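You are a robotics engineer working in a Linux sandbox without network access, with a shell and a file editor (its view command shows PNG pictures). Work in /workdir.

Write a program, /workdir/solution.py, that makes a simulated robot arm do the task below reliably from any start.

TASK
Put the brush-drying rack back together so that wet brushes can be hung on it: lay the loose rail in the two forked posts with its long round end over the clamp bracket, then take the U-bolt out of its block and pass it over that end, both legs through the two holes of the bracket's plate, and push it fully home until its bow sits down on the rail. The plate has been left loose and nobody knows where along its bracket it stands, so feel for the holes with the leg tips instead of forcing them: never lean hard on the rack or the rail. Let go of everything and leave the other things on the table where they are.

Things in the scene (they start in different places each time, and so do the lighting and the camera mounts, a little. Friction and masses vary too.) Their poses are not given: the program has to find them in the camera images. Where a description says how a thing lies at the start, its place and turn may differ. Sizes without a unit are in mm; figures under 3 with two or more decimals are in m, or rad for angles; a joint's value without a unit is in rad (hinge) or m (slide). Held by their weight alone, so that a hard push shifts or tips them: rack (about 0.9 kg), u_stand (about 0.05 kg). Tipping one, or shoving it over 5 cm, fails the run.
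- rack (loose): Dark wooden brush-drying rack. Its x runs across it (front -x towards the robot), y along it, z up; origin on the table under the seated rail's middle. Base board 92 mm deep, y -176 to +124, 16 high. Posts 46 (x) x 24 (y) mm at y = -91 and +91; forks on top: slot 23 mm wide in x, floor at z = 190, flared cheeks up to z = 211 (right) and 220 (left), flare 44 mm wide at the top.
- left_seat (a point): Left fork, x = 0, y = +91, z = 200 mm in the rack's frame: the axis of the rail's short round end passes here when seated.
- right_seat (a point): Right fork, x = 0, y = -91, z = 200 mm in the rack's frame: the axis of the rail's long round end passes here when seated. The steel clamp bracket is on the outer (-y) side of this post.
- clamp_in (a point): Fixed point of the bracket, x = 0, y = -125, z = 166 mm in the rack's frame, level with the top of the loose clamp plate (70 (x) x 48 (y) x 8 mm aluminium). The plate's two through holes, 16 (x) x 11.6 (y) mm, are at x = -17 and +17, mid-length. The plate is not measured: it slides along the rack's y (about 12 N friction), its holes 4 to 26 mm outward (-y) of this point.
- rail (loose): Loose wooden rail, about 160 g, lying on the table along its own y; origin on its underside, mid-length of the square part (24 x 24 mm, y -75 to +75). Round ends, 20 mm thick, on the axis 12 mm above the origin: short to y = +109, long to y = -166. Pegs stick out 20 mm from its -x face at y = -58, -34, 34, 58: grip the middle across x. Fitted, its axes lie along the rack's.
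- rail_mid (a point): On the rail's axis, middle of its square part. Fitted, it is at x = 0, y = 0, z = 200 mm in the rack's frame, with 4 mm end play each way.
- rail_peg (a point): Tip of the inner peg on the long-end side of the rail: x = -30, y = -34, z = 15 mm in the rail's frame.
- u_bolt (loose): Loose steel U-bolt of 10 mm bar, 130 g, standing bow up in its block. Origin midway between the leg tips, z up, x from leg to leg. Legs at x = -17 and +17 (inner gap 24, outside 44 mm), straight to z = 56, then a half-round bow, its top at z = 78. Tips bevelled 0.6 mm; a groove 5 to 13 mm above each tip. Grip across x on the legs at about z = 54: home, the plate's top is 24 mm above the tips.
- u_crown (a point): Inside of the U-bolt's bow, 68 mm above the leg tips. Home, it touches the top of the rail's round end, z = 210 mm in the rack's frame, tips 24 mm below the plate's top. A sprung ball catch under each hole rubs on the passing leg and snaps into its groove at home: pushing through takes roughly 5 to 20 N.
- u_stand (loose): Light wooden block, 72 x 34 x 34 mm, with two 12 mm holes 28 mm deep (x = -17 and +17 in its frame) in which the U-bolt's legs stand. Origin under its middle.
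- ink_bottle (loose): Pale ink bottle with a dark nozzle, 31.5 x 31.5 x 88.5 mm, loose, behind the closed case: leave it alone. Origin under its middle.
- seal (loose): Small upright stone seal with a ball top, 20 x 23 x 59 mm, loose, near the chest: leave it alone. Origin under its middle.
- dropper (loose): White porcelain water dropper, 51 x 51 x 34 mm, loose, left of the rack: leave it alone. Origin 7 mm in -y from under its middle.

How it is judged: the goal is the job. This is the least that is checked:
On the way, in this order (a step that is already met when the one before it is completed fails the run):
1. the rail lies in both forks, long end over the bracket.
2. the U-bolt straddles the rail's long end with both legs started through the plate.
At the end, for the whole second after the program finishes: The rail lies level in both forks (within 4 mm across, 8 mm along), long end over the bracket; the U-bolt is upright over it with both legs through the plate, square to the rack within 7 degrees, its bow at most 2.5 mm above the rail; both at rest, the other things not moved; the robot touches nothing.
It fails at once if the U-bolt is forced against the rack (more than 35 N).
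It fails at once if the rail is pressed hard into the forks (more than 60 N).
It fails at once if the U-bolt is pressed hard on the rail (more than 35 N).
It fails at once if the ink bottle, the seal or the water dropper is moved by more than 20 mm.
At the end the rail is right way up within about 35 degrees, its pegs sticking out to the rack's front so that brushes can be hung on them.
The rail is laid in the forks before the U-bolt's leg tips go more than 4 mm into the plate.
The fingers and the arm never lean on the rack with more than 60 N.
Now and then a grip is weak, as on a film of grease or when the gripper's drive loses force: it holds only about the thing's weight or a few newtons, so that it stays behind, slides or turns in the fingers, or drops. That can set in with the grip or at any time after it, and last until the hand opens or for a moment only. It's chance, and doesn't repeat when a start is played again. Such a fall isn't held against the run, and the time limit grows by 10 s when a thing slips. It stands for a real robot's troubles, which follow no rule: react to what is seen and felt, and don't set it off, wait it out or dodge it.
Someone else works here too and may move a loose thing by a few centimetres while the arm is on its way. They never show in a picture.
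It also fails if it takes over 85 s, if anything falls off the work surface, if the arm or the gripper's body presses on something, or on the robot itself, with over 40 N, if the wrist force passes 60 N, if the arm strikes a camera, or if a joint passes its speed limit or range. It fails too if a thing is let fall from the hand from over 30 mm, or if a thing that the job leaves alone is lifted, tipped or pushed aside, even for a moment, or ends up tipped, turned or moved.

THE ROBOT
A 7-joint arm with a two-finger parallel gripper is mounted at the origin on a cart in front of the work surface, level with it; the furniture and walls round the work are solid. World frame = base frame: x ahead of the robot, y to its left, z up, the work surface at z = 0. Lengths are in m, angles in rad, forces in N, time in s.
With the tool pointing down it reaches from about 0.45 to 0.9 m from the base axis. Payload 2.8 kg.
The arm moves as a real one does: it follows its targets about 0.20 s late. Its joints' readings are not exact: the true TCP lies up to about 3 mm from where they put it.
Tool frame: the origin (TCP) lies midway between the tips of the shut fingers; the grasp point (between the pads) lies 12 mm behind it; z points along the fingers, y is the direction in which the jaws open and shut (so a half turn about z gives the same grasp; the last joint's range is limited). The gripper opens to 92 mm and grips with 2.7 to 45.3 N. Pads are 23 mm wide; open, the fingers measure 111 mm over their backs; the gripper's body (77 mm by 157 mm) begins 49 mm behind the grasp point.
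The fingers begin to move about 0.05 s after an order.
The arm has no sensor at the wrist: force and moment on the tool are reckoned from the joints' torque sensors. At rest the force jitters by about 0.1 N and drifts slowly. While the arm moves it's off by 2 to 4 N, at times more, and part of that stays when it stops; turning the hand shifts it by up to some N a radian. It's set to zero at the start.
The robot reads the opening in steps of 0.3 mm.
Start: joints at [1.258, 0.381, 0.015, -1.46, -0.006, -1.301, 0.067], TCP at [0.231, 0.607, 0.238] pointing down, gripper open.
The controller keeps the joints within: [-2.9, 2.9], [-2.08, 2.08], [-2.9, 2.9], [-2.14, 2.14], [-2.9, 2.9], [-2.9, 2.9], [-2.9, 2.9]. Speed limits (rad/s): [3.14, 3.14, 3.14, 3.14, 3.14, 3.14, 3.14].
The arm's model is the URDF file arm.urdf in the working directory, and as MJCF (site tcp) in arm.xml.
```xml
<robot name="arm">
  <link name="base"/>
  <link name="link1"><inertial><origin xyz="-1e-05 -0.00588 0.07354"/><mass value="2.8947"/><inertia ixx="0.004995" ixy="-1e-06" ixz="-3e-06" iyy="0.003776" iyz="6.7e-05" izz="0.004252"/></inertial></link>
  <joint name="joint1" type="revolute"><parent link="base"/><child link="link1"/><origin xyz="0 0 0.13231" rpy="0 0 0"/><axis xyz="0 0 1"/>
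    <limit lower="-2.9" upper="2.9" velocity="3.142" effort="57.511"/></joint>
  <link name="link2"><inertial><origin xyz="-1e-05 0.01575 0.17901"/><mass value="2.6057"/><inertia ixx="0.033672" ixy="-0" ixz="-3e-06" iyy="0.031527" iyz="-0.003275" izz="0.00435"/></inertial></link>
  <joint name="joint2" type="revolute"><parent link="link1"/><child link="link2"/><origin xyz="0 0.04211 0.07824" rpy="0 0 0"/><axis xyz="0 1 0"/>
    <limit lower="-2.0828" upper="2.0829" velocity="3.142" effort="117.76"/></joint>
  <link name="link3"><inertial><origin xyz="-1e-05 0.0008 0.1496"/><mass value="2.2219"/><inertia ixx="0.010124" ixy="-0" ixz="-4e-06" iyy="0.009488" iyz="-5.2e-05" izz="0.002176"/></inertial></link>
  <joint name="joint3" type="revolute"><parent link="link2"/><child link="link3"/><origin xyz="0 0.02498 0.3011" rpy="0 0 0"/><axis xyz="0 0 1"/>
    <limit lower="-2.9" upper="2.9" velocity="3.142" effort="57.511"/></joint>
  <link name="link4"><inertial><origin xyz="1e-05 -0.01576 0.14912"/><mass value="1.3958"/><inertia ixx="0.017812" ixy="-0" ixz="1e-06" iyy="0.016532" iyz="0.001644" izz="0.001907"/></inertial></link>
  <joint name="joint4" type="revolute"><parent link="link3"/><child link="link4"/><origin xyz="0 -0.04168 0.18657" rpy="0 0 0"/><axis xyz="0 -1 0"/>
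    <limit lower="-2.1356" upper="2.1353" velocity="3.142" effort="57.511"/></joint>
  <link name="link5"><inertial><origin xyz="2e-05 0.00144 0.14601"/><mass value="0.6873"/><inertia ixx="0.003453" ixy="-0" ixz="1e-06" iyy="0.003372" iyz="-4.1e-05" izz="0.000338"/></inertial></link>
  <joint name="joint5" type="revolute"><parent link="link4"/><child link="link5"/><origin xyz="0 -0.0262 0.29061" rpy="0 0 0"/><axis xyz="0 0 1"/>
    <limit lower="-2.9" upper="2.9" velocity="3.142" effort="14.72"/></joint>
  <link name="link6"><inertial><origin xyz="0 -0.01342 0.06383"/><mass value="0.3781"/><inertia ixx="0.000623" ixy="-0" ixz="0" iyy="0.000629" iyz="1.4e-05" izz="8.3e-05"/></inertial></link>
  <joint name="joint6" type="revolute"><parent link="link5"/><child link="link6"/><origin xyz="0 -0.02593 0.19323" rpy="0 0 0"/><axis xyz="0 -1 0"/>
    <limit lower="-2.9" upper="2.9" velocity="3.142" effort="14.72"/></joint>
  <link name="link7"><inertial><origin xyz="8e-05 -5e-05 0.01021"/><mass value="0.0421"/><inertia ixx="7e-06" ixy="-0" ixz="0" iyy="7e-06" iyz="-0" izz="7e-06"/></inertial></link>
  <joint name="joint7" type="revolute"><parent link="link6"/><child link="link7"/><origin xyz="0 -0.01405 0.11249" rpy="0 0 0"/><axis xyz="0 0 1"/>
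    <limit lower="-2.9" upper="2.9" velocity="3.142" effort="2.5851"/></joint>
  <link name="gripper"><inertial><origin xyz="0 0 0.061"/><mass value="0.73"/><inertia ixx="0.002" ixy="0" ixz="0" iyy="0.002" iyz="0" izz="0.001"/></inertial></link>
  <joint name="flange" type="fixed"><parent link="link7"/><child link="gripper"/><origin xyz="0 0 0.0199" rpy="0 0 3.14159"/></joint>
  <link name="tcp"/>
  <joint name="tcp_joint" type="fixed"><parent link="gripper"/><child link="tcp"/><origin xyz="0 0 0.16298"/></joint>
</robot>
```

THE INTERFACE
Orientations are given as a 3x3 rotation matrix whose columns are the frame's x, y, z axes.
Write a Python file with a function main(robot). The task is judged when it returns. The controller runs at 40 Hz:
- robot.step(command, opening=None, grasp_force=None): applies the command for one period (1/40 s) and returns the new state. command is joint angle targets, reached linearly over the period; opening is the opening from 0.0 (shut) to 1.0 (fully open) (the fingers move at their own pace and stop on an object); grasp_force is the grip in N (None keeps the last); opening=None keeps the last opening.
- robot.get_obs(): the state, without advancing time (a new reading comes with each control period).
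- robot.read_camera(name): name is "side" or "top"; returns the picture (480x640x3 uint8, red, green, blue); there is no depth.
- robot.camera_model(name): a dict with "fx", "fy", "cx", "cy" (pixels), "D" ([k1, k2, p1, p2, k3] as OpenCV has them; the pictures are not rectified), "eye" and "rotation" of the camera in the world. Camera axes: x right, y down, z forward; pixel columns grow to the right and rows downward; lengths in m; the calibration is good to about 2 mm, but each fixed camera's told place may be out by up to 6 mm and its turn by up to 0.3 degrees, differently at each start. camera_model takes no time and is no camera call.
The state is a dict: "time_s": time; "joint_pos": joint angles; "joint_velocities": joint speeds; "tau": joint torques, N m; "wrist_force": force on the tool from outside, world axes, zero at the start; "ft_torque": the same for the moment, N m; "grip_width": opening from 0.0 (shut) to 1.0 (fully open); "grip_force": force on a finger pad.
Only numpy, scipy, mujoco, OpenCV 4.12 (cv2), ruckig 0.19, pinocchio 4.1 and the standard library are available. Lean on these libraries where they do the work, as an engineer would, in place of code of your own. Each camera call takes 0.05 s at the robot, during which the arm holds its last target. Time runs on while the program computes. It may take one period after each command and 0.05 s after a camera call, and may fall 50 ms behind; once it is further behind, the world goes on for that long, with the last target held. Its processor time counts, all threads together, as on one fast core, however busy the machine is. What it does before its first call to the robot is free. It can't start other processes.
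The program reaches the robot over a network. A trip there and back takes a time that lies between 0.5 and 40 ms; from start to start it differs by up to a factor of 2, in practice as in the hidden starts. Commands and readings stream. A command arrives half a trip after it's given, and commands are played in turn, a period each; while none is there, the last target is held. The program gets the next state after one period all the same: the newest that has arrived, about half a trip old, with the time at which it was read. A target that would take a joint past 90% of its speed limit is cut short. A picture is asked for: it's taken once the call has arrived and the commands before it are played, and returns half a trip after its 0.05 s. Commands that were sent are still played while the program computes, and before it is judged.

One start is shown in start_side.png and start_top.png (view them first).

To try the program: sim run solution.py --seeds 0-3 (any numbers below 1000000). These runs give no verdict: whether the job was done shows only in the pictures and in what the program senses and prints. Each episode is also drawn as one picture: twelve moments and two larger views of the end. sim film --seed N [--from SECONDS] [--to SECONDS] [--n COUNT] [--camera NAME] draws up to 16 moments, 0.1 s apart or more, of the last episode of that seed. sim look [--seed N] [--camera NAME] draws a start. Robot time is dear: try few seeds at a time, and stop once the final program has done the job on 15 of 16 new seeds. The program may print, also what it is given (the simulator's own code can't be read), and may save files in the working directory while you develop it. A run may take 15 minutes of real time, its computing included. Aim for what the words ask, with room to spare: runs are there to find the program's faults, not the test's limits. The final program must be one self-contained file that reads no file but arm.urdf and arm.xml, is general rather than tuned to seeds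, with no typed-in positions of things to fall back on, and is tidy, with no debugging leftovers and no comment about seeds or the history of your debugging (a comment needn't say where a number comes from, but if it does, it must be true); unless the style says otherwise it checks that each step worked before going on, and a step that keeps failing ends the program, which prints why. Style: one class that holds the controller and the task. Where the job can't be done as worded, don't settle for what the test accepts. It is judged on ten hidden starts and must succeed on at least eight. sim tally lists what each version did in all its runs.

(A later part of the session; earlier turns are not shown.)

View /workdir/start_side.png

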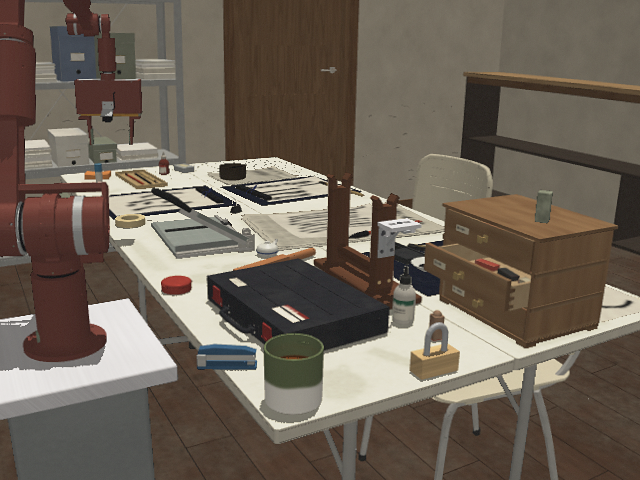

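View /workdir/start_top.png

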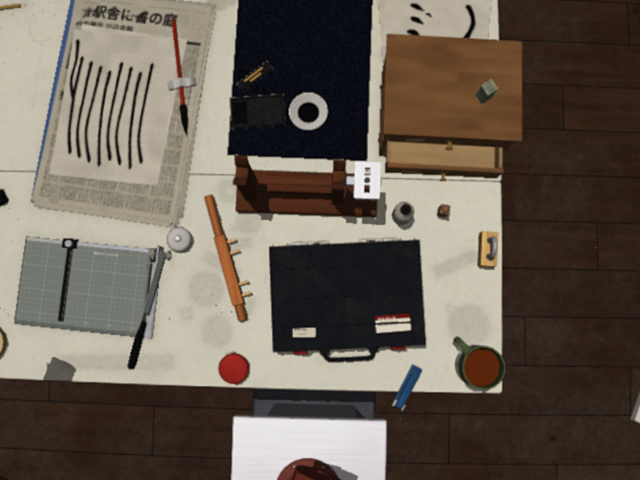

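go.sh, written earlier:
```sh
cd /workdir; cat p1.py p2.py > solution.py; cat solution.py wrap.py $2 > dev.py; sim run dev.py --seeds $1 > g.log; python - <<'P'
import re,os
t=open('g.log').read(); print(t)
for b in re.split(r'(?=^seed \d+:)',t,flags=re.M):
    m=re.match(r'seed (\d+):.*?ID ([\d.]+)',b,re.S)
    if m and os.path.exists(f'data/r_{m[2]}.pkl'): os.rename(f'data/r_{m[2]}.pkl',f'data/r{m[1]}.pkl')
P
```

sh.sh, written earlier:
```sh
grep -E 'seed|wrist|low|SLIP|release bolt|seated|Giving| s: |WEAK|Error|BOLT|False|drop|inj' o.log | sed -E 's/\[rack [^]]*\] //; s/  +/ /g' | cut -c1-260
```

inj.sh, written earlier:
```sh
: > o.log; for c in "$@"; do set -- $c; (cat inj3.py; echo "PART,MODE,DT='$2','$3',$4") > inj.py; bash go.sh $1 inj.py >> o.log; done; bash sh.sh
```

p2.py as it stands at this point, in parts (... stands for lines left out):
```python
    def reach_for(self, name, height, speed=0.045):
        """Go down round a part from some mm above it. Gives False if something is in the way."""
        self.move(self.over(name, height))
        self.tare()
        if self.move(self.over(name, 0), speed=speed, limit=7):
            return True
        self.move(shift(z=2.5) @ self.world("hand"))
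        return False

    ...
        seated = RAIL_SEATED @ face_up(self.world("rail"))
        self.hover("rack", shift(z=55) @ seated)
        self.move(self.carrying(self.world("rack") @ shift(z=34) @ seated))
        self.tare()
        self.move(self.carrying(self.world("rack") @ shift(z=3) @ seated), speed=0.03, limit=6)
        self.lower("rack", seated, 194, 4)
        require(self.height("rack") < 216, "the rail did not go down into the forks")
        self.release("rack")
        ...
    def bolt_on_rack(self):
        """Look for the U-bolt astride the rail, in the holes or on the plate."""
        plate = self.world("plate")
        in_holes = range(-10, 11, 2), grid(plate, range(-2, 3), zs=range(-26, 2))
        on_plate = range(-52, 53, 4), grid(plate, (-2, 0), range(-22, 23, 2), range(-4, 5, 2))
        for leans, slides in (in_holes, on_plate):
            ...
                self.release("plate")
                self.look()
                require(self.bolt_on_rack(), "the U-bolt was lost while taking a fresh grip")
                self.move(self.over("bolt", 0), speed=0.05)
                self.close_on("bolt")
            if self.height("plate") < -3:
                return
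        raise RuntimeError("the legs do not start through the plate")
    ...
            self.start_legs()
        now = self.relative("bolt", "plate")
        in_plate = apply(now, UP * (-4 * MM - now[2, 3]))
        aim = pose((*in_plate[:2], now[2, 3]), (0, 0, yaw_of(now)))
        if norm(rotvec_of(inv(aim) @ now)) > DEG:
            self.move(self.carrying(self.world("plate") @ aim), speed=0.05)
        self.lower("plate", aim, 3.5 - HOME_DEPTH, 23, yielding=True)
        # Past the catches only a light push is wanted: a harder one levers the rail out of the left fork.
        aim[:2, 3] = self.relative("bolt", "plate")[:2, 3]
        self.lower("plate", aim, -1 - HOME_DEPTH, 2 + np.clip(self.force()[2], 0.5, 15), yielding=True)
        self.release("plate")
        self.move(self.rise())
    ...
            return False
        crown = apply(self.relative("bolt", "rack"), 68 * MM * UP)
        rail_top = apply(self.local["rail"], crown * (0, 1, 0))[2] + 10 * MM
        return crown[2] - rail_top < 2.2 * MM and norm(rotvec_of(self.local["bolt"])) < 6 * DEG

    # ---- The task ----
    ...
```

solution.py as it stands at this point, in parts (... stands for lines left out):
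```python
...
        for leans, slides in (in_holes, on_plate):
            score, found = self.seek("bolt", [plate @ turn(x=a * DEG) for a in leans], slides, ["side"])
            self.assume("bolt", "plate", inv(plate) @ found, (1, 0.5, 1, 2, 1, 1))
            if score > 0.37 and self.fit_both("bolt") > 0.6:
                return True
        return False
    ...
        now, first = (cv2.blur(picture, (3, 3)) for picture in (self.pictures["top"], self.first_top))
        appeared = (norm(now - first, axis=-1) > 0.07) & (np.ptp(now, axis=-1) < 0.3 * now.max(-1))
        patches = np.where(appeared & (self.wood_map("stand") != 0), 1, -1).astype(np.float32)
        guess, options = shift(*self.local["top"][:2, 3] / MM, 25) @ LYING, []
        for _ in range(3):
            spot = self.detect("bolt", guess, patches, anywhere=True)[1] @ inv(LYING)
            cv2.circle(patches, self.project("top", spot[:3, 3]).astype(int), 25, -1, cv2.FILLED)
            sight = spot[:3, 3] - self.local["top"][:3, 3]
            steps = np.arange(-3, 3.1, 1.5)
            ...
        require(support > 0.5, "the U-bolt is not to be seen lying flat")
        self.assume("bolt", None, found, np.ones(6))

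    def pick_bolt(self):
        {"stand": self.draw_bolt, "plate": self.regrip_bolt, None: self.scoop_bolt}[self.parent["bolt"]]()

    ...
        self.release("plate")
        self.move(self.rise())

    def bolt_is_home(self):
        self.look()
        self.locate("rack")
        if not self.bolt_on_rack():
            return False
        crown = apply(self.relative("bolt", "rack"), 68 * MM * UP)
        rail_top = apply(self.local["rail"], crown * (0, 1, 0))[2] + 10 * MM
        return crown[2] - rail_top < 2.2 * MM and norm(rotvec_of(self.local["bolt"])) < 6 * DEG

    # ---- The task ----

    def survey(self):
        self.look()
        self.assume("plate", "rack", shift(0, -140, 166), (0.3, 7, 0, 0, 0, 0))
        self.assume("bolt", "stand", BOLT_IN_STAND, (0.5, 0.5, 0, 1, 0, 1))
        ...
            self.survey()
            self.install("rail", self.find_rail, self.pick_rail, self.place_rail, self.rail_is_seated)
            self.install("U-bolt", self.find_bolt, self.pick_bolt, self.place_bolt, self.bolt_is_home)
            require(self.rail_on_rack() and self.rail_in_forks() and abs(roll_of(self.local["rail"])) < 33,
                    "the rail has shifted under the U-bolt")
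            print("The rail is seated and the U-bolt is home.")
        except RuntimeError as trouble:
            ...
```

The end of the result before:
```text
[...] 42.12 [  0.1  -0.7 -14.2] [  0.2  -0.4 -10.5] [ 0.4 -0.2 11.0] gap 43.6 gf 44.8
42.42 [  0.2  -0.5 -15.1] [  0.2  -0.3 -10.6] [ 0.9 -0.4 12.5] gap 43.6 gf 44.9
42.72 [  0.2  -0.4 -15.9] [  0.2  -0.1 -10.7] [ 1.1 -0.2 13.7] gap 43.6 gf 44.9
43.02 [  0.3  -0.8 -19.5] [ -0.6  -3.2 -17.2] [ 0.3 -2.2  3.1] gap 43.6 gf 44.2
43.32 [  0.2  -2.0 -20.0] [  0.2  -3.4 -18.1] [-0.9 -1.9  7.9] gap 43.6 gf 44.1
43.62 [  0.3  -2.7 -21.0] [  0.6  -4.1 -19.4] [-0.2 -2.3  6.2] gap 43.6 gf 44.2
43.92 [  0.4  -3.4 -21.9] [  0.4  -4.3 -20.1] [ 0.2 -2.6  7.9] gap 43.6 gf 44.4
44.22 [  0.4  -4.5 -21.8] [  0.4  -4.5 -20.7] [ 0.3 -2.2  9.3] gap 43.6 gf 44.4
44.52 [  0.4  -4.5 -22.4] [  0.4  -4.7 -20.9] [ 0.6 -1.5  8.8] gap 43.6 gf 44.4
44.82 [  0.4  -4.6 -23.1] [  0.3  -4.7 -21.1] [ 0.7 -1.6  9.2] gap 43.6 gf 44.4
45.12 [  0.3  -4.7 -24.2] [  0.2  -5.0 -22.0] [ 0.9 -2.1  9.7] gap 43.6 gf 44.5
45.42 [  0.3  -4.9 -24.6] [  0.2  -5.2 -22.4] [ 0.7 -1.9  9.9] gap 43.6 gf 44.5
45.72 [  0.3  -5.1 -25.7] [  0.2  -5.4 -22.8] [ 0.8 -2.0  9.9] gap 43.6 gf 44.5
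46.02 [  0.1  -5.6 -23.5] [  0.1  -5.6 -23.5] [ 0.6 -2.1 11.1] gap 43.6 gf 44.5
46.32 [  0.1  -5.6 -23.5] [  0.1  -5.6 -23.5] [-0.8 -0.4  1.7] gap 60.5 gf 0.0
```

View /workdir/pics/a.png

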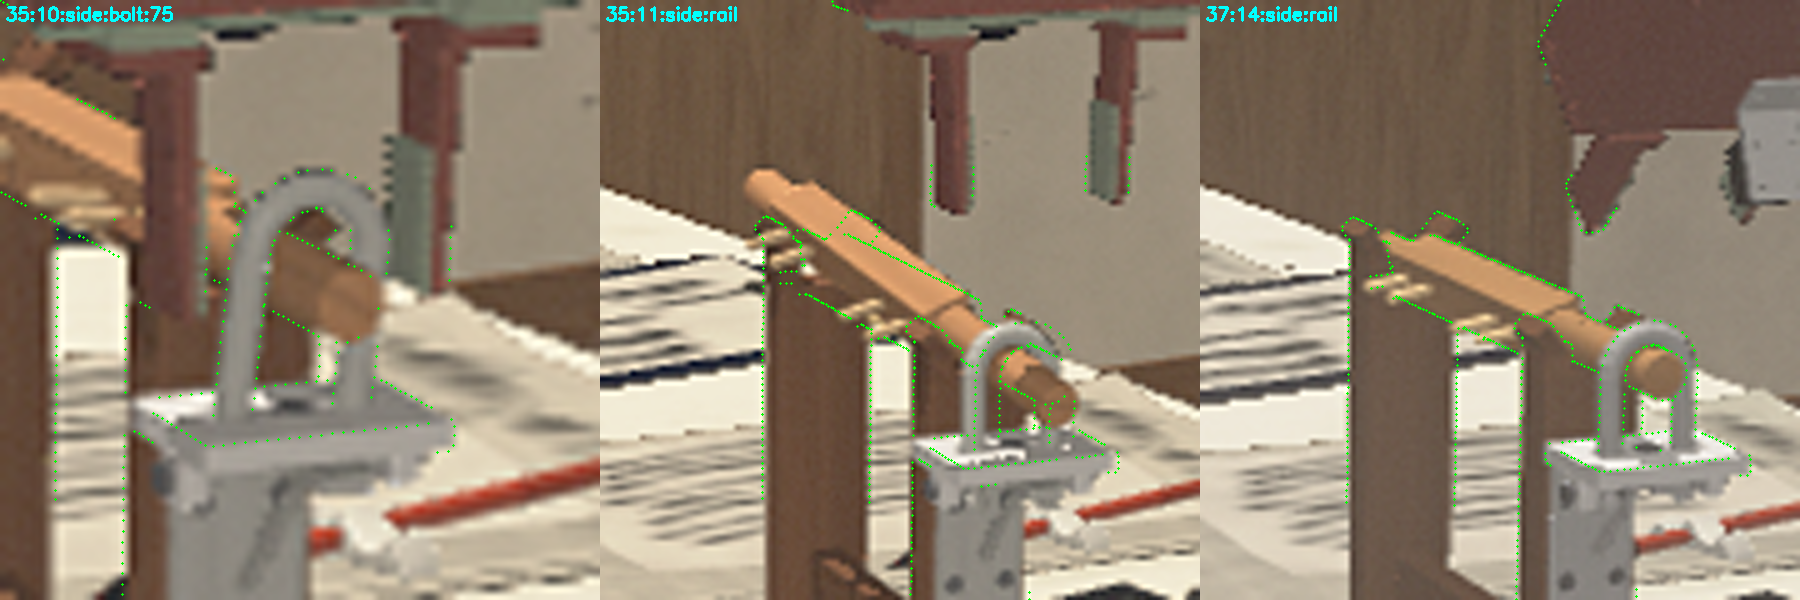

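```bash
cd /workdir; python - <<'E'
s=open('p2.py').read()
s=s.replace('''        self.tare()
        require(self.move(self.over("bolt", 0), speed=0.04, limit=7), "the hand struck something by the U-bolt")
        self.close_on("bolt")
''','''        self.grip_in_place()

    def grip_in_place(self):
        """Grip the U-bolt on the rack, then see where it is, for it may sink as the fingers touch it."""
        self.tare()
        require(self.move(self.over("bolt", 0), speed=0.05, limit=7), "the hand struck something by the U-bolt")
        self.close_on("bolt")
        self.hold("bolt", self.local["bolt"], 2)
        self.look()
        self.inspect(12)
''')
s=s.replace('''                self.move(self.over("bolt", 0), speed=0.05)
                self.close_on("bolt")
''','''                self.grip_in_place()
''')
s=s.replace('''        aim = pose((*in_plate[:2], now[2, 3]), (0, 0, yaw_of(now)))
        if norm(rotvec_of(inv(aim) @ now)) > DEG:
            self.move(self.carrying(self.world("plate") @ aim), speed=0.05)
''','''        too_deep = self.height("plate") < -1 - HOME_DEPTH
        aim = pose((*in_plate[:2], (5 - HOME_DEPTH) * MM if too_deep else now[2, 3]), (0, 0, yaw_of(now)))
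        if too_deep or norm(rotvec_of(inv(aim) @ now)) > DEG:
            self.move(self.carrying(self.world("plate") @ aim), speed=0.01 if too_deep else 0.05)
            self.settle()
''')
s=s.replace("zs=range(-26, 2)","zs=range(-34, 2)")
s=s.replace("return crown[2] - rail_top < 2.2 * MM","return abs(crown[2] - rail_top) < 2.2 * MM")
s=s.replace("np.clip(self.force()[2], 0.5, 15)","np.clip(self.force()[2], 0.5, 3)")
open('p2.py','w').write(s)
E
cat > inj7.py <<'E'

class Dev(Dev):
    a=False
    def release(s,p):
        if p=='plate' and not s.a:
            s.a=True; print('inj overpush'); s.lower('plate',pose(s.relative('bolt','plate')[:3,3]),-29.5,20,True)
        super().release(p)
E
bash inj.sh "35 bolt weak 6"; bash go.sh 34 inj7.py > o.log; bash sh.sh
```

```text
seed 35: ran (48.31 s, 4.46 s of it while the program computed)
 {'wrist_N': 3.79, 'joint_speed': 0.41}; upsets: ['rail was moved 22 mm at 2.3 s']
 inj bolt weak 6 33.4
 8 t34.4 <bolt 0.47> <bolt 0.47> low-5:1@[ 0. -5.1]
 release bolt [-0.5 -0.1 -6.4 0.2 0. 0. ] [0.36 0.05 0.02]
 10 t37.2 han/t57 <bolt 0.48> BOLT True [ -1.4 -0.1 -20.4 -10.7 -0.1 0.3]
 11 t40.4 <bolt 0.44> <bolt 0.44> low-20:1@[ 2.5 -21.1] low-25:0@[ 2.6 -23.2]
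 release bolt [ -1.1 2.6 -23.2 0. -0.1 0.4] [ 0.14 -0.6 2.63]
 The rail is seated and the U-bolt is home.
 12 t46.3 <bolt 0.48> BOLT True [ -1. -0.1 -22.7 -3.9 -0.2 0. ] <rail 0.68> <rail 0.68> RAIL True [ -1.5 0.9 200.5 -0.1 -9. 0. ]
 ID 0.37618 ('WEAK', (33.5, 2.6), (35.0, 2.7), (36.3, 2.7))
seed 34: ran (52.18 s, 6.67 s of it while the program computed)
 {'wrist_N': 6.0, 'joint_speed': 0.42}
 8 t32.4 <bolt 0.41> <bolt 0.42> low-5:1@[-0.5 -5.1]
 inj overpush
 9 t34.6 <bolt 0.43> <bolt 0.42> bol/s55 low-20:1@[ -0.6 -20.5] low-25:0@[ -1. -24.] low-30:1@[ -1.6 -29.6]
 release bolt [ -0.4 -1.6 -29.6 -0. 0. 0.1] [-1.25 -0.95 4.62]
 40.8 s: the U-bolt is not where it belongs
 10 t40.8 <bolt 0.35> <bolt 0.29> BOLT False [-2. 22. -4. 36. 0. 0.]
 43.8 s: the U-bolt lies too close to other things to be picked up
 11 t43.8 <bolt 0.34> <bolt 0.30> BOLT False [-2. 20. -4. 36. 0. 0.] [stand 0.91 d3] bol/s19 [bolt 0.45 d257] <bolt 0.38> [bolt 0.38 d286] <bolt 0.40> bol/t28 [bolt 0.38 d324] <bolt 0.40> bol/t35
 46.9 s: the U-bolt lies too close to other things to be picked up
 12 t46.9 <bolt 0.35> <bolt 0.30> BOLT False [-2. 20. -4. 36. 0. -0.] [stand 0.91 d2] bol/s24 [bolt 0.45 d257] <bolt 0.37> [bolt 0.34 d611] <bolt 0.44> bol/t33 [bolt 0.40 d488] <bolt 0.43> bol/t18
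 49.5 s: the U-bolt lies too close to other things to be picked up
 Giving up: the U-bolt could not be fitted in 4 attempts.
 13 t49.5 <bolt 0.34> <bolt 0.30> BOLT False [-2. 20. -4. 36. 0. 0.] [stand 0.91 d2] bol/s24 [bolt 0.45 d257] <bolt 0.37> [bolt 0.35 d651] <bolt 0.54> bol/t40 [bolt 0.34 d575] <bolt 0.22> bol/t2
```

```bash
cd /workdir; python - <<'E'
s=open('p2.py').read()
s=s.replace("if score > 0.37 and self.fit_both(\"bolt\") > 0.6","if score > 0.325 and self.fit_both(\"bolt\") > 0.55")
s=s.replace('''            spot = self.detect("bolt", guess, patches, anywhere=True)[1] @ inv(LYING)
''','XXX')
a=s.index('        guess, options = shift(*self.local["top"][:2, 3] / MM, 25)'); b=s.index('    def pick_bolt')
s=s[:a]+'''        score, found = self.detect("bolt", shift(*self.local["top"][:2, 3] / MM, 25) @ LYING, patches, anywhere=True)
        require(score > 0.58, "the U-bolt is not to be seen lying flat")
        spot, steps = found @ inv(LYING), np.arange(-3, 3.1, 1.5)
        sight, around = spot[:3, 3] - self.local["top"][:3, 3], grid(spot, steps, steps)
        on_table = np.median(self.first_seen(self.first_top, spot[:3, 3] + around)) > 0.4
        heights = (5,) if on_table else range(5, 70, 2)
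        slides = np.vstack([around + sight / sight[2] * (z * MM - spot[2, 3]) for z in heights])
        found = self.seek("bolt", [spot @ turn(z=a * DEG) @ LYING for a in range(-6, 7, 3)], slides)[1]
        self.assume("bolt", None, found, (1.5, 1, 1.5, 1, 2, 1))
        self.fit("bolt", "top")

'''+s[b:]
s=s.replace('self.height("plate") < -1 - HOME_DEPTH','self.height("plate") < -HOME_DEPTH')
a=s.index('    def bolt_is_home'); b=s.index('    # ---- The task')
s=s[:a]+'''    def bolt_is_home(self):
        """Whether the U-bolt is seen upright with its bow on the rail, and the rail still level in its forks."""
        self.look()
        self.locate("rack")
        seated = self.local["rail"]
        if not (self.bolt_on_rack() and self.rail_on_rack() and self.rail_in_forks()):
            self.local["rail"] = seated
            return False
        crown = apply(self.relative("bolt", "rail"), 68 * MM * UP)
        gap = np.hypot(crown[0], crown[2]) / MM - 10
        return gap < 2.2 and norm(rotvec_of(self.local["bolt"])) < 6 * DEG

'''+s[b:]
s=s.replace('''            require(self.rail_on_rack() and self.rail_in_forks() and abs(roll_of(self.local["rail"])) < 33,
                    "the rail has shifted under the U-bolt")''','''            require(abs(roll_of(self.local["rail"])) < 33, "the rail has rolled under the U-bolt")''')
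s=s.replace('''        crown = apply(self.relative("bolt", "rail"), 68 * MM * UP)
        gap = np.hypot(crown[0], crown[2]) / MM - 10
''','''        crown = apply(self.relative("bolt", "rack"), 68 * MM * UP)
        gap = (crown - apply(self.local["rail"], crown * (0, 1, 0)))[2] / MM - 10
''')
open('p2.py','w').write(s)
E
bash go.sh 34 inj7.py > o.log; bash sh.sh; cat solution.py
```

```text
seed 34: ran (59.42 s, 4.83 s of it while the program computed)
 {'wrist_N': 8.87, 'joint_speed': 0.42}
 7 t29.8 <bolt 0.54> <bolt 0.57> SLIP [ 0. 0.3 -2.7 -0. -0.1 0.1]
 9 t33.8 <bolt 0.41> <bolt 0.41> bol/s57 low-5:1@[-0.8 -5. ]
 inj overpush
 10 t36.2 <bolt 0.43> <bolt 0.43> bol/s58 low-20:1@[ -0.6 -20.5] low-25:0@[ -0.6 -23.2] low-30:1@[ -0.8 -29.6]
 release bolt [ 0.4 -0.8 -29.6 -0. -0. 0. ] [-0.87 -0.49 6.82]
 42.9 s: the U-bolt is not where it belongs
 11 t42.9 <bolt 0.35> bol/s57 BOLT True [ -1.1 0. -29.1 2.1 -0. 0. ] <rail 0.68> <rail 0.71> RAIL True [ -2.7 -3.2 216.7 9.2 -11.7 -0.2]
 12 t46.3 <bolt 0.34> bol/t39 bol/s58 BOLT True [ -1.1 0. -29.1 2.2 0. 0. ]
 13 t51.2 <bolt 0.29> <bolt 0.31> bol/s23 low-20:1@[ -1.1 -20.5] low-25:0@[ -1.1 -22.6]
 release bolt [ 0.8 -1.1 -22.6 -0. -0.1 0.1] [-2.53 -0.26 2.56]
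 The rail is seated and the U-bolt is home.
 14 t57.5 <bolt 0.43> BOLT True [ 0.5 0. -23.6 -3.1 -0.2 -0.1] <rail 0.67> <rail 0.70> RAIL True [ -1.5 0.2 201.1 0.2 -13.2 -0.1]
 ID 0.38156 ('WEAK', (26.8, 18.9), (26.8, 10.0), (26.8, 9.5))
"""Rebuild the brush-drying rack: rail into the forks, U-bolt through the clamp plate.

One Kalman filter holds the poses of the cameras and the parts and the joint
offsets. It is fed with the outlines of the parts and of the hand, which ties
the cameras to the arm. Every contact is made slowly and watched by force.
"""
from collections import deque, namedtuple
from itertools import product

import cv2
import mujoco
import numpy as np
import ruckig
from numpy.linalg import inv, norm
from scipy.spatial.transform import Rotation

MM, DEG = 1e-3, np.pi / 180
PERIOD = 1 / 40
JOINT_SPEED = 2.2
UP = np.array([0.0, 0.0, 1.0])

CAMERAS = ("top", "side")
FRAMES = CAMERAS + ("hand", "rack", "plate", "rail", "stand", "bolt")
BODIES = FRAMES[2:] + ("finger-1", "finger1")
BLOCK = {name: slice(6 * i, 6 * i + 6) for i, name in enumerate(FRAMES)}
JOINTS = slice(6 * len(FRAMES), 6 * len(FRAMES) + 7)

# Hue range (degrees), least saturation and least brightness of the woods, after white balance.
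WOOD = {"rack": (9, 25, 0.3, 0.04), "rail": (17, 50, 0.3, 0.22), "stand": (21, 64, 0.22, 0.3)}

Grasp = namedtuple("Grasp", "pose width")
Solid = namedtuple("Solid", "frame paint round pose half")
Edges = namedtuple("Edges", "point along face_a face_b paint")
Outline = namedtuple("Outline", "point pixel normal gradient paint tint")


def pose(xyz=(0, 0, 0), rotvec=(0, 0, 0)):
    """Homogeneous transform from a translation and a rotation vector."""
    t = np.eye(4)
    t[:3, :3] = cv2.Rodrigues(np.array(rotvec, float))[0]
    t[:3, 3] = xyz
    return t


def shift(x=0.0, y=0.0, z=0.0):
    """Translation given in mm."""
    return pose(np.array([x, y, z]) * MM)


def turn(x=0.0, y=0.0, z=0.0):
    return pose(rotvec=(x, y, z))


def apply(t, points):
    return points @ t[:3, :3].T + t[:3, 3]


def rotvec_of(t):
    return Rotation.from_matrix(t[:3, :3]).as_rotvec()


def yaw_of(t):
    return np.arctan2(t[1, 0], t[0, 0])


def roll_of(t):
    """Turn about the frame's own y axis, in degrees from z up."""
    return np.arctan2(-t[2, 0], t[2, 2]) / DEG


def face_up(t):
    """The whole quarter turns in a pose's roll."""
    return turn(y=round(roll_of(t) / 90) * np.pi / 2)


def unit(v):
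    return v / (norm(v, axis=-1, keepdims=True) + 1e-12)


def distance(a, b):
    """Distance in mm between two poses."""
    return norm(a[:3, 3] - b[:3, 3]) / MM


def ramp(x, low, high):
    return np.clip((x - low) / (high - low), 0, 1)


def grid(frame, xs=(0,), ys=(0,), zs=(0,)):
    """World vectors for all combinations of steps, in mm, along a frame's axes."""
    return np.array(list(product(xs, ys, zs))) * MM @ frame[:3, :3].T


def planar(normal, mm, degrees):
    """Sigmas of a pose that can only slide and turn in a plane square to one of its axes."""
    return np.r_[mm * (1 - abs(normal)), degrees * abs(normal)]


def best(options):
    """The (score, value) pair with the highest score."""
    return max(options, key=lambda option: option[0])


def require(condition, complaint):
    if not condition:
        raise RuntimeError(complaint)


def s_curve(speed, acceleration, jerk):
    """Jerk-limited trajectory from 0 to 1."""
    request, trajectory = ruckig.InputParameter(1), ruckig.Trajectory(1)
    request.current_position, request.target_position = [0.0], [1.0]
    request.max_velocity, request.max_acceleration, request.max_jerk = [speed], [acceleration], [jerk]
    ruckig.Ruckig(1).calculate(request, trajectory)
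    return trajectory


# The rail's frame is on its axis; the plate's is on its top face, between the holes.
RAIL_SEATED = shift(z=200)
FORKS = np.array([(0, -91, 0), (0, 91, 0)]) * MM
END_FOR_END = shift(y=109 - 166) @ turn(z=np.pi)
BOLT_IN_STAND = shift(z=6)
LYING = turn(x=np.pi / 2) @ shift(z=-40)
HOME_DEPTH = 24
JAWS_ACROSS_Y = turn(x=np.pi)
JAWS_ACROSS_X = turn(z=np.pi / 2) @ JAWS_ACROSS_Y
RAIL_GRASPS = [Grasp(shift(0, y, -8) @ JAWS_ACROSS_X, width) for y, width in ((-10, 24), (-124, 20), (-148, 20))]
BOLT_GRASP = Grasp(shift(z=37) @ JAWS_ACROSS_X, 44)
ONE_LEG_GRASP = Grasp(shift(-25, 0, 37) @ JAWS_ACROSS_Y, 10)
FIRM_GRIP = 45
CLEAR_HEIGHT = 270  # the fingertips pass over everything on the table
ATTEMPTS = 4


def box(frame, paint, centre, size, tilt=0.0):
    return Solid(frame, paint, False, shift(*centre) @ turn(y=tilt), np.array(size) * MM / 2)


def rod(frame, paint, start, end, radius):
    start, end = np.array(start, float), np.array(end, float)
    rotation = Rotation.align_vectors([end - start], [UP])[0].as_rotvec()
    half = np.array([radius, radius, norm(end - start) / 2]) * MM
    return Solid(frame, paint, True, pose((start + end) / 2 * MM, rotation), half)


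def scene_solids():
    """Shapes in mm. Those without a paint are rough and only hide what is behind them."""
    solids = [
        rod("link2", "", (0, -110, 0), (0, 80, 0), 80),
        rod("link2", "", (0, 25, 0), (0, 25, 480), 52),
        rod("link4", "", (0, -60, 0), (0, 105, 0), 62),
        rod("link4", "", (0, -26, 0), (0, -26, 305), 33),
        rod("link5", "", (0, 0, 0), (0, 0, 190), 21),
        rod("link6", "", (0, -36, 0), (0, 72, 0), 36),
        rod("link6", "", (0, -14, 0), (0, -14, 134), 25),
        box("hand", "housing", (0, 0, -122), (43.5, 156.5, 82)),
        box("hand", "lid", (0, 0, -163), (40.4, 146, 0.4)),
        box("hand", "", (0, 0, -73), (36, 146, 16)),
        box("hand", "", (-42, 0, -84), (40, 32, 44)),
        box("rack", "walnut", (0, -26, 8), (92, 300, 16)),
        box("rack", "walnut", (0, 0, 36), (16, 158, 40)),
        box("rack", "", (0, -105, 126), (42, 4, 66)),
        box("rack", "", (0, -137, 152), (18, 64, 10)),
        box("plate", "plate edge", (0, 0, -4), (70, 48, 8)),
        box("plate", "plate top", (0, 0, 0), (70, 48, 0.1)),
        rod("plate", "hole", (0, 0, 0), (0, 0, 0.8), 5),
        box("plate", "", (0, 0, -17), (76, 14, 14)),
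        box("rail", "wood rail", (0, 0, 0), (24, 150, 24)),
        rod("rail", "wood rail", (0, 75, 0), (0, 109, 0), 10),
        rod("rail", "wood rail", (0, -75, 0), (0, -166, 0), 10),
        box("stand", "wood block", (0, 0, 17), (72, 34, 34)),
    ]
    solids += [rod("rail", "wood rail", (-12, y, 0), (-31, y, 3), 2.7) for y in (-58, -34, 34, 58)]
    for side, top in ((-1, 211), (1, 220)):
        solids += [
            box(f"finger{side}", "finger", (0, 4.25 * side, -10), (23, 8.5, 20)),
            box(f"finger{side}", "", (0, 6.5 * side, -41), (23, 13, 42)),
            box("rack", "walnut", (0, 91 * side, 103), (46, 24, 174)),
            box("plate", "hole", (17 * side, 0, 0), (16, 11.6, 0.3)),
            rod("bolt", "steel", (17 * side, 0, 0), (17 * side, 0, 56), 5),
        ]
        for cheek in (-1, 1):
            solids += [
                box("rack", "walnut", (17.25 * cheek, 91 * side, top - 20), (11.5, 24, 20)),
                box("rack", "walnut", (20 * cheek, 91 * side, top - 8.5), (8, 24, 15), 0.7 * cheek),
            ]
    bow = [(17 * np.cos(a), 0, 56 + 17 * np.sin(a)) for a in np.linspace(0, np.pi, 11)]
    return solids + [rod("bolt", "steel", a, b, 5) for a, b in zip(bow, bow[1:])]


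def solid_edges(solid, spacing=3 * MM):
    """Points along a solid's edges, with the two faces that meet there; rods count as prisms."""
    sides = 20 if solid.round else 4
    angles = (np.arange(sides) + 0.5) * 2 * np.pi / sides
    ring = np.c_[np.cos(angles), np.sin(angles), np.zeros(sides)]
    ring = (ring if solid.round else np.sign(ring)) * solid.half
    faces = unit(np.cross(np.roll(ring, -1, 0) - ring, UP))
    rise, rows = solid.half[2] * UP, []
    for i in range(sides):
        a, b = ring[i - 1], ring[i]
        for start, end, other in ((b - rise, b + rise, faces[i]), (a + rise, b + rise, UP),
                                  (a - rise, b - rise, -UP)):
            count = int(norm(end - start) / spacing + 0.6)
            rows += [(start + (end - start) * (k + 0.5) / count, unit(end - start), faces[i - 1], other)
                     for k in range(count)]
    point, along, face_a, face_b = np.array(rows).transpose(1, 0, 2) @ solid.pose[:3, :3].T
    return Edges(point + solid.pose[:3, 3], along, face_a, face_b, np.full(len(point), solid.paint))


def outer_edges(solid, solids):
    """A solid's edges, less the seams where it runs on into another of the same paint."""
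    edges = solid_edges(solid)
    beyond = edges.point + (edges.face_b - 0.8 * edges.face_a) * 1.5 * MM
    for other in solids:
        if other is not solid and other.paint == solid.paint:
            x, y, z = abs(apply(inv(other.pose), beyond) / other.half).T
            free = np.maximum(np.hypot(x, y) if other.round else np.maximum(x, y), z) > 1
            edges, beyond = rows_of(edges, free), beyond[free]
    return edges


def rows_of(table, chosen):
    return type(table)(*(column[chosen] for column in table))


def joined(edges):
    return Edges(*map(np.concatenate, zip(*edges)))


def white_balance(picture):
    """Scale a picture so that the table top is white and its darkest parts are black."""
    picture = picture.astype(np.float32)
    sample = picture[::4, ::4].reshape(-1, 3)
    sample = sample[np.argsort(sample.sum(1))]
    percent = len(sample) // 100
    white = sample[88 * percent:97 * percent].mean(0)
    black = (sample[percent // 2:3 * percent].mean(0) / white).min()
    return (picture / white - black) / (1 - black)


class RackAssembler:
    def __init__(self, robot):
        self.robot = robot
        self.build_scene()
        self.lens, self.local = {}, {name: np.eye(4) for name in FRAMES}
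        self.parent = dict.fromkeys(FRAMES)
        self.covariance = np.zeros((JOINTS.stop, JOINTS.stop))
        self.covariance[JOINTS, JOINTS] = np.eye(7) * 0.002 ** 2
        self.joint_offset = np.zeros(7)
        for name in CAMERAS:
            told = robot.camera_model(name)
            matrix = np.array([[told["fx"], 0, told["cx"]], [0, told["fy"], told["cy"]], [0, 0, 1]])
            self.lens[name] = matrix, np.array(told["D"], float)
            mount = pose(told["eye"], rotvec_of(np.array(told["rotation"])))
            self.assume(name, None, mount, (4, 4, 4, 0.2, 0.2, 0.2))
        self.assume("hand", "tcp", np.eye(4), (0, 0, 0, 0, 0, 0))
        self.pictures = {}
        self.state = robot.get_obs()
        self.target = np.array(self.state["joint_pos"])
        self.forces = deque([np.zeros(6)], maxlen=8)
        self.zero_force = self.last_bump = np.zeros(6)
        self.opening, self.squeeze = 1.0, FIRM_GRIP
        self.held, self.grasp = None, RAIL_GRASPS[0]
        self.first_top = self.furniture = None
        self.cramped = False
        self.park = self.tcp(self.target)

    # ---- The scene and its estimate ----

    def build_scene(self):
        """Add the solids to the arm's model, which then serves for kinematics and lines of sight."""
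        self.solids = scene_solids()
        spec = mujoco.MjSpec.from_file("arm.xml")
        for name in BODIES:
            spec.worldbody.add_body(name=name, mocap=True)
        for i, solid in enumerate(self.solids):
            kind = mujoco.mjtGeom.mjGEOM_CYLINDER if solid.round else mujoco.mjtGeom.mjGEOM_BOX
            spec.body(solid.frame).add_geom(
                name=str(i), type=kind, size=np.roll(solid.half, -1) if solid.round else solid.half,
                pos=solid.pose[:3, 3], quat=np.roll(Rotation.from_matrix(solid.pose[:3, :3]).as_quat(), 1))
        self.model = spec.compile()
        self.data = mujoco.MjData(self.model)
        geoms = [self.solids[int(self.model.geom(i).name)] for i in range(self.model.ngeom)]
        self.geom_paint = np.array([solid.paint for solid in geoms] + ["background"])
        self.edges = {}
        for name in BODIES:
            solids = [s for s in self.solids if s.frame == name and s.paint]
            self.edges[name] = joined([outer_edges(solid, solids) for solid in solids])

    def tcp(self, joints):
        self.data.qpos[:] = joints + self.joint_offset
        mujoco.mj_kinematics(self.model, self.data)
        t = np.eye(4)
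        t[:3, :3], t[:3, 3] = self.data.site_xmat[0].reshape(3, 3), self.data.site_xpos[0]
        return t

    def world(self, name):
        """Estimated pose of a frame in the world."""
        if name is None:
            return np.eye(4)
        if name == "tcp":
            return self.tcp(self.state["joint_pos"])
        return self.world(self.parent[name]) @ self.local[name]

    def relative(self, name, other):
        return inv(self.world(other)) @ self.world(name)

    def assume(self, name, parent, local, sigma):
        """Start a frame's estimate afresh; sigma is in mm and degrees, about its own axes."""
        self.parent[name], self.local[name] = parent, local
        self.covariance[BLOCK[name], :] = self.covariance[:, BLOCK[name]] = 0
        self.doubt(name, sigma)

    def doubt(self, name, sigma):
        self.covariance[BLOCK[name], BLOCK[name]] += np.diag((np.repeat([MM, DEG], 3) * sigma) ** 2)

    def pose_scene(self, without=None):
        placed = {name: shift(z=-9000) if name == without else self.world(name) for name in FRAMES[2:]}
        for side in (-1, 1):
            placed[f"finger{side}"] = placed["hand"] @ shift(y=side * self.gap() / 2)
        for name, t in placed.items():
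            index = self.model.body(name).mocapid[0]
            self.data.mocap_pos[index] = t[:3, 3]
            mujoco.mju_mat2Quat(self.data.mocap_quat[index], t[:3, :3].ravel())
        self.tcp(self.state["joint_pos"])

    def gap(self):
        """Opening of the fingers in mm."""
        return self.state["grip_width"] * 92

    # ---- Seeing ----

    def project(self, camera, points):
        matrix, (k1, k2, p1, p2, k3) = self.lens[camera]
        seen = apply(inv(self.local[camera]), points)
        x, y = seen[..., 0] / seen[..., 2], seen[..., 1] / seen[..., 2]
        r = np.minimum(x * x + y * y, 1)
        gain = 1 + r * (k1 + r * (k2 + r * k3)) + 2 * (p1 * y + p2 * x)
< truncated lines 354-879 >
...ated = RAIL_SEATED @ face_up(self.world("rail"))
        self.hover("rack", shift(z=55) @ seated)
        self.move(self.carrying(self.world("rack") @ shift(z=34) @ seated))
        self.tare()
        self.move(self.carrying(self.world("rack") @ shift(z=3) @ seated), speed=0.03, limit=6)
        self.lower("rack", seated, 194, 4)
        require(self.height("rack") < 216, "the rail did not go down into the forks")
        self.release("rack")
        self.move(self.rise())

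    def rail_on_rack(self):
        """Look for the rail in or on the forks."""
        seat = self.world("rack") @ RAIL_SEATED
        poses = [seat @ turn(x=a * DEG) for a in np.arange(-9, 9.1, 1.5)]
        found = self.seek("rail", poses, grid(seat, (-1.5, 1.5), range(-21, 22, 3), range(0, 21, 2)))[1]
        poses = [found @ turn(y=a * DEG) for a in range(0, 360, 10)]
        found = self.seek("rail", poses, grid(seat, (-1.5, 0, 1.5), (-2, 0, 2)))[1]
        self.assume("rail", "rack", inv(self.world("rack")) @ found, (1, 2, 1, 0.7, 8, 0.5))
        return np.nanmean([self.fit("rail", camera) for camera in CAMERAS]) > 0.57

    def rail_in_forks(self):
        ends = apply(inv(RAIL_SEATED) @ self.local["rail"], FORKS) - FORKS
        return self.parent["rail"] == "rack" and np.all(abs(ends) < np.array([3.8, 6, 3]) * MM)

    def roll_rail(self):
        """Turn the seated rail's pegs towards the front, as far as the hand can swing about it."""
        roll = (roll_of(self.local["rail"]) + 135) % 360 - 135
        start = np.clip(75 - (75 - roll) % 90 if roll > 0 else (roll + 50) % 90 - 50, -30, 55)
        end = np.clip(start - roll, -30, 55)
        seat = self.world("rack") @ pose(self.local["rail"][:3, 3])
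        grasp = shift(z=-6) @ JAWS_ACROSS_X @ turn(z=np.pi * (self.target[6] > 0))
        swing = [seat @ turn(y=a * DEG) @ grasp for a in np.linspace(start, end, 3)]
        self.opening = 52 / 92
        self.move(shift(z=40) @ swing[0] @ shift(z=-50), swing[0] @ shift(z=-40))
        self.move(swing[0], speed=0.08)
        self.settle()
        self.fingers(0)
        self.move(*swing[1:])
        self.settle()
        self.fingers(52)
        self.move(swing[-1] @ shift(z=-50), seat @ grasp @ shift(z=-75))

    def rail_is_seated(self):
        for _ in range(4):
            self.look()
            self.locate("rack")
            if not (self.rail_on_rack() and self.rail_in_forks()):
                return False
            if abs(roll_of(self.local["rail"])) < 25:
                return True
            self.roll_rail()
        return False

    # ---- The U-bolt ----

    def face_front(self):
        """The U-bolt looks the same after a half turn: take its x to point the way the rack's does."""
        if self.relative("bolt", "rack")[0, 0] < 0:
            self.local["bolt"] = self.local["bolt"] @ turn(z=np.pi)

    def first_seen(self, picture, points):
        """What a map made from the first top picture shows at some points of the world."""
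        u, v = np.clip(self.project("top", points), 0, (639, 479)).astype(int).T
        return picture[v, u]

    def furniture_in_way(self):
        """Whether wooden furniture shows where the hand's body would be in the usual grasp."""
        bolt = self.world("bolt")
        body = bolt[:3, 3] + grid(bolt, range(70, 116, 3), range(-40, 41, 4), (110,))
        return self.first_seen(self.furniture, body).mean() > 0.1

    def find_bolt(self):
        """Find the U-bolt after it was lost: on the rack, in its block, or lying flat."""
        self.stand_back()
        if not (self.bolt_on_rack() or self.bolt_in_stand()):
            self.find_lying_bolt()

    def bolt_on_rack(self):
        """Look for the U-bolt astride the rail, in the holes or on the plate."""
        plate = self.world("plate")
        in_holes = range(-10, 11, 2), grid(plate, range(-2, 3), zs=range(-34, 2))
        on_plate = range(-52, 53, 4), grid(plate, (-2, 0), range(-22, 23, 2), range(-4, 5, 2))
        for leans, slides in (in_holes, on_plate):
            score, found = self.seek("bolt", [plate @ turn(x=a * DEG) for a in leans], slides, ["side"])
            self.assume("bolt", "plate", inv(plate) @ found, (1, 0.5, 1, 2, 1, 1))
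            if score > 0.325 and self.fit_both("bolt") > 0.55:
                return True
        return False

    def bolt_in_stand(self):
        self.assume("bolt", "stand", BOLT_IN_STAND, (0.5, 0.5, 0, 1.5, 0, 1.5))
        self.locate("stand")
        return min(self.fit("bolt", camera) for camera in CAMERAS) > 0.55

    def find_lying_bolt(self):
        """Try the U-bolt lying flat wherever something grey has appeared since the first picture."""
        now, first = (cv2.blur(picture, (3, 3)) for picture in (self.pictures["top"], self.first_top))
        appeared = (norm(now - first, axis=-1) > 0.07) & (np.ptp(now, axis=-1) < 0.3 * now.max(-1))
        patches = np.where(appeared & (self.wood_map("stand") != 0), 1, -1).astype(np.float32)
        score, found = self.detect("bolt", shift(*self.local["top"][:2, 3] / MM, 25) @ LYING, patches, anywhere=True)
        require(score > 0.58, "the U-bolt is not to be seen lying flat")
        spot, steps = found @ inv(LYING), np.arange(-3, 3.1, 1.5)
        sight, around = spot[:3, 3] - self.local["top"][:3, 3], grid(spot, steps, steps)
        on_table = np.median(self.first_seen(self.first_top, spot[:3, 3] + around)) > 0.4
        heights = (5,) if on_table else range(5, 70, 2)
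        slides = np.vstack([around + sight / sight[2] * (z * MM - spot[2, 3]) for z in heights])
        found = self.seek("bolt", [spot @ turn(z=a * DEG) @ LYING for a in range(-6, 7, 3)], slides)[1]
        self.assume("bolt", None, found, (1.5, 1, 1.5, 1, 2, 1))
        self.fit("bolt", "top")

    def pick_bolt(self):
        {"stand": self.draw_bolt, "plate": self.regrip_bolt, None: self.scoop_bolt}[self.parent["bolt"]]()

    def regrip_bolt(self):
        self.choose_grasp("bolt", [BOLT_GRASP], self.world("plate"))
        self.opening = 62 / 92
        back = self.over("bolt", 0) @ shift(z=-50)
        self.move(shift(z=60) @ back, back)
        self.grip_in_place()

    def grip_in_place(self):
        """Grip the U-bolt on the rack, then see where it is, for it may sink as the fingers touch it."""
        self.tare()
        require(self.move(self.over("bolt", 0), speed=0.05, limit=7), "the hand struck something by the U-bolt")
        self.close_on("bolt")
        self.hold("bolt", self.local["bolt"], 2)
        self.look()
        self.inspect(12)

    def scoop_bolt(self):
        """Pick up the lying U-bolt with the hand slanted halfway, so that it can be stood up over the plate."""
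        bolt, options = self.world("bolt"), []
        if bolt[2, 3] < 40 * MM:
            ground = self.first_seen(self.first_top, bolt[:3, 3] + grid(bolt, range(-84, 85, 4), zs=range(40, 180, 4)))
            bare = (ground.max(1) > 0.25) & (np.ptp(ground, axis=1) < 0.35 * ground.max(1))
            require(bare.all(), "the U-bolt lies too close to other things to be picked up")
        for slant, flip in product((45, 35, 55), (0, np.pi)):
            hand = shift(z=50) @ turn(x=-slant * DEG) @ JAWS_ACROSS_X @ turn(z=flip)
            corner = apply(hand, np.array([(-11.5, 0, 0), (11.5, 0, 0)]) * MM)[:, 1].min()
            hand = shift(y=-4.5 - corner / MM, z=-7) @ hand
            ends = [self.solve(t @ hand, margin=0.05) for t in (self.world("bolt"), self.world("plate") @ turn(z=np.pi))]
            camera_up = hand[1, 0] < 0
            if camera_up and all(q is not None and q[5] < -0.3 for q in ends) and self.clears_posts(self.world("bolt") @ hand):
                options.append(hand)
        require(options, "the hand cannot get at the U-bolt")
        self.grasp, self.opening = Grasp(options[0], BOLT_GRASP.width), 62 / 92
        self.move(self.over("bolt", 270), self.over("bolt", 30))
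        self.reach_for("bolt", 20, speed=0.02)
        self.close_on("bolt")
        self.local["bolt"] = self.local["bolt"] @ turn(z=np.pi)  # so that the hand slants away from the rail
        self.grasp = Grasp(turn(z=np.pi) @ self.grasp.pose, self.grasp.width)
        self.move(self.rise())

    def draw_bolt(self):
        """Take the U-bolt out of its block: by both legs, or by one where the hand has no room for that."""
        for _ in range(4):
            self.face_front()
            self.choose_grasp("bolt", [BOLT_GRASP], self.world("bolt"))
            if self.cramped or self.furniture_in_way():
                self.grasp = ONE_LEG_GRASP
            self.opening = (self.grasp.width + 18) / 92
            self.move(self.rise(), self.over("bolt", 225))
            self.look()
            if self.locate("stand") > 6:
                continue
            self.fit_both("bolt")
            self.move(self.over("bolt", 50))
            self.look()
            if self.has_stayed("stand") and self.fit("stand", "side") > 0.6:
                break
        self.fit("bolt", "side")
        if not self.reach_for("bolt", 48):
            self.cramped = self.grasp is not ONE_LEG_GRASP
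            raise RuntimeError("the hand struck something by the U-bolt")
        self.close_on("bolt")
        self.move(shift(z=6) @ self.tcp(self.target), speed=0.015)
        self.move(shift(z=34) @ self.tcp(self.target), speed=0.08)

    def feel_for_holes(self, aim):
        """Rest the leg tips lightly on the plate and sweep them along it, ever wider, until they drop in."""
        if self.lower("plate", aim, -5, 3):
            return
        surface, y = self.height("plate"), 0.0
        low, high = np.array([-153, -127]) - self.local["plate"][1, 3] / MM
        for end, twist in ((2.5, 0), (-2.5, 0), (5, 0), (-5, 0), (4, 2.5), (-4, -2.5), (high, 0), (low, 0)):
            end = np.clip(end, low, high)
            while abs(end - y) > 0.1:
                y += np.sign(end - y) * 3 * PERIOD
                yaw = yaw_of(aim) + np.clip(twist * DEG - yaw_of(aim), -0.2 * DEG, 0.2 * DEG)
                aim = pose((aim[0, 3], y * MM, 0), (0, 0, yaw))
                self.press("plate", aim, 3.5)
                if self.height("plate") < surface - 1.5:
                    aim[1, 3] = self.relative("bolt", "plate")[1, 3]
                    if self.lower("plate", aim, min(surface, 0) - 5, 6, yielding=True):
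                        return
                    surface = self.height("plate")
        raise RuntimeError("the leg tips did not find the holes")

    def start_legs(self):
        """Pass the U-bolt over the rail and get both tips into the plate."""
        self.hover("plate", shift(z=62))
        aim = pose((apply(self.local["rail"], self.local["plate"][:3, 3] * (0, 1, 0))[0] / 2, 0, 0))
        self.move(self.carrying(self.world("plate") @ aim @ shift(z=50)))
        self.tare()
        self.move(self.carrying(self.world("plate") @ aim @ shift(z=4)), speed=0.035, limit=6)
        self.look()
        if self.inspect(12):
            self.move(self.carrying(self.world("plate") @ aim @ shift(z=max(4, self.height("plate")))), speed=0.03)
        require(self.height("plate") < 10, "the U-bolt struck the rail")
        self.tare()
        for _ in range(3):
            self.feel_for_holes(aim)
            self.look()
            if self.inspect(12) or self.state["grip_force"] < FIRM_GRIP / 2:
                self.release("plate")
                self.look()
                require(self.bolt_on_rack(), "the U-bolt was lost while taking a fresh grip")
                self.grip_in_place()
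            if self.height("plate") < -3:
                return
        raise RuntimeError("the legs do not start through the plate")

    def place_bolt(self):
        if self.height("plate") > -3 or distance(self.world("bolt"), self.world("plate")) > 30:
            self.start_legs()
        now = self.relative("bolt", "plate")
        in_plate = apply(now, UP * (-4 * MM - now[2, 3]))
        too_deep = self.height("plate") < -HOME_DEPTH
        aim = pose((*in_plate[:2], (5 - HOME_DEPTH) * MM if too_deep else now[2, 3]), (0, 0, yaw_of(now)))
        if too_deep or norm(rotvec_of(inv(aim) @ now)) > DEG:
            self.move(self.carrying(self.world("plate") @ aim), speed=0.01 if too_deep else 0.05)
            self.settle()
        self.lower("plate", aim, 3.5 - HOME_DEPTH, 23, yielding=True)
        # Past the catches only a light push is wanted: a harder one levers the rail out of the left fork.
        aim[:2, 3] = self.relative("bolt", "plate")[:2, 3]
        self.lower("plate", aim, -1 - HOME_DEPTH, 2 + np.clip(self.force()[2], 0.5, 3), yielding=True)
        self.release("plate")
        self.move(self.rise())

    def bolt_is_home(self):
        """Whether the U-bolt is seen upright with its bow on the rail, and the rail still level in its forks."""
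        self.look()
        self.locate("rack")
        seated = self.local["rail"]
        if not (self.bolt_on_rack() and self.rail_on_rack() and self.rail_in_forks()):
            self.local["rail"] = seated
            return False
        crown = apply(self.relative("bolt", "rack"), 68 * MM * UP)
        gap = (crown - apply(self.local["rail"], crown * (0, 1, 0)))[2] / MM - 10
        return gap < 2.2 and norm(rotvec_of(self.local["bolt"])) < 6 * DEG

    # ---- The task ----

    def survey(self):
        self.look()
        self.assume("plate", "rack", shift(0, -140, 166), (0.3, 7, 0, 0, 0, 0))
        self.assume("bolt", "stand", BOLT_IN_STAND, (0.5, 0.5, 0, 1, 0, 1))
        for name, height in (("rack", 0), ("rail", 12), ("stand", 0)):
            self.assume(name, None, self.discover(name, height), (6, 6, 0, 0, 0, 3))
            self.locate(name)
        self.first_top, self.furniture = self.pictures["top"], self.wood_map("stand") > 0

    def install(self, part, find, pick, place, is_done):
        """Pick and place a part until it is seen to be where it belongs."""
        for attempt in range(ATTEMPTS):
            try:
                if not self.held:
                    if attempt:
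                        find()
                    pick()
                place()
                require(is_done(), f"the {part} is not where it belongs")
                return
            except RuntimeError as trouble:
                print(f"{self.state['time_s']:.1f} s: {trouble}")
        raise RuntimeError(f"the {part} could not be fitted in {ATTEMPTS} attempts")

    def run(self):
        try:
            self.survey()
            self.install("rail", self.find_rail, self.pick_rail, self.place_rail, self.rail_is_seated)
            self.install("U-bolt", self.find_bolt, self.pick_bolt, self.place_bolt, self.bolt_is_home)
            require(abs(roll_of(self.local["rail"])) < 33, "the rail has rolled under the U-bolt")
            print("The rail is seated and the U-bolt is home.")
        except RuntimeError as trouble:
            print(f"Giving up: {trouble}.")


def main(robot):
    RackAssembler(robot).run()
```

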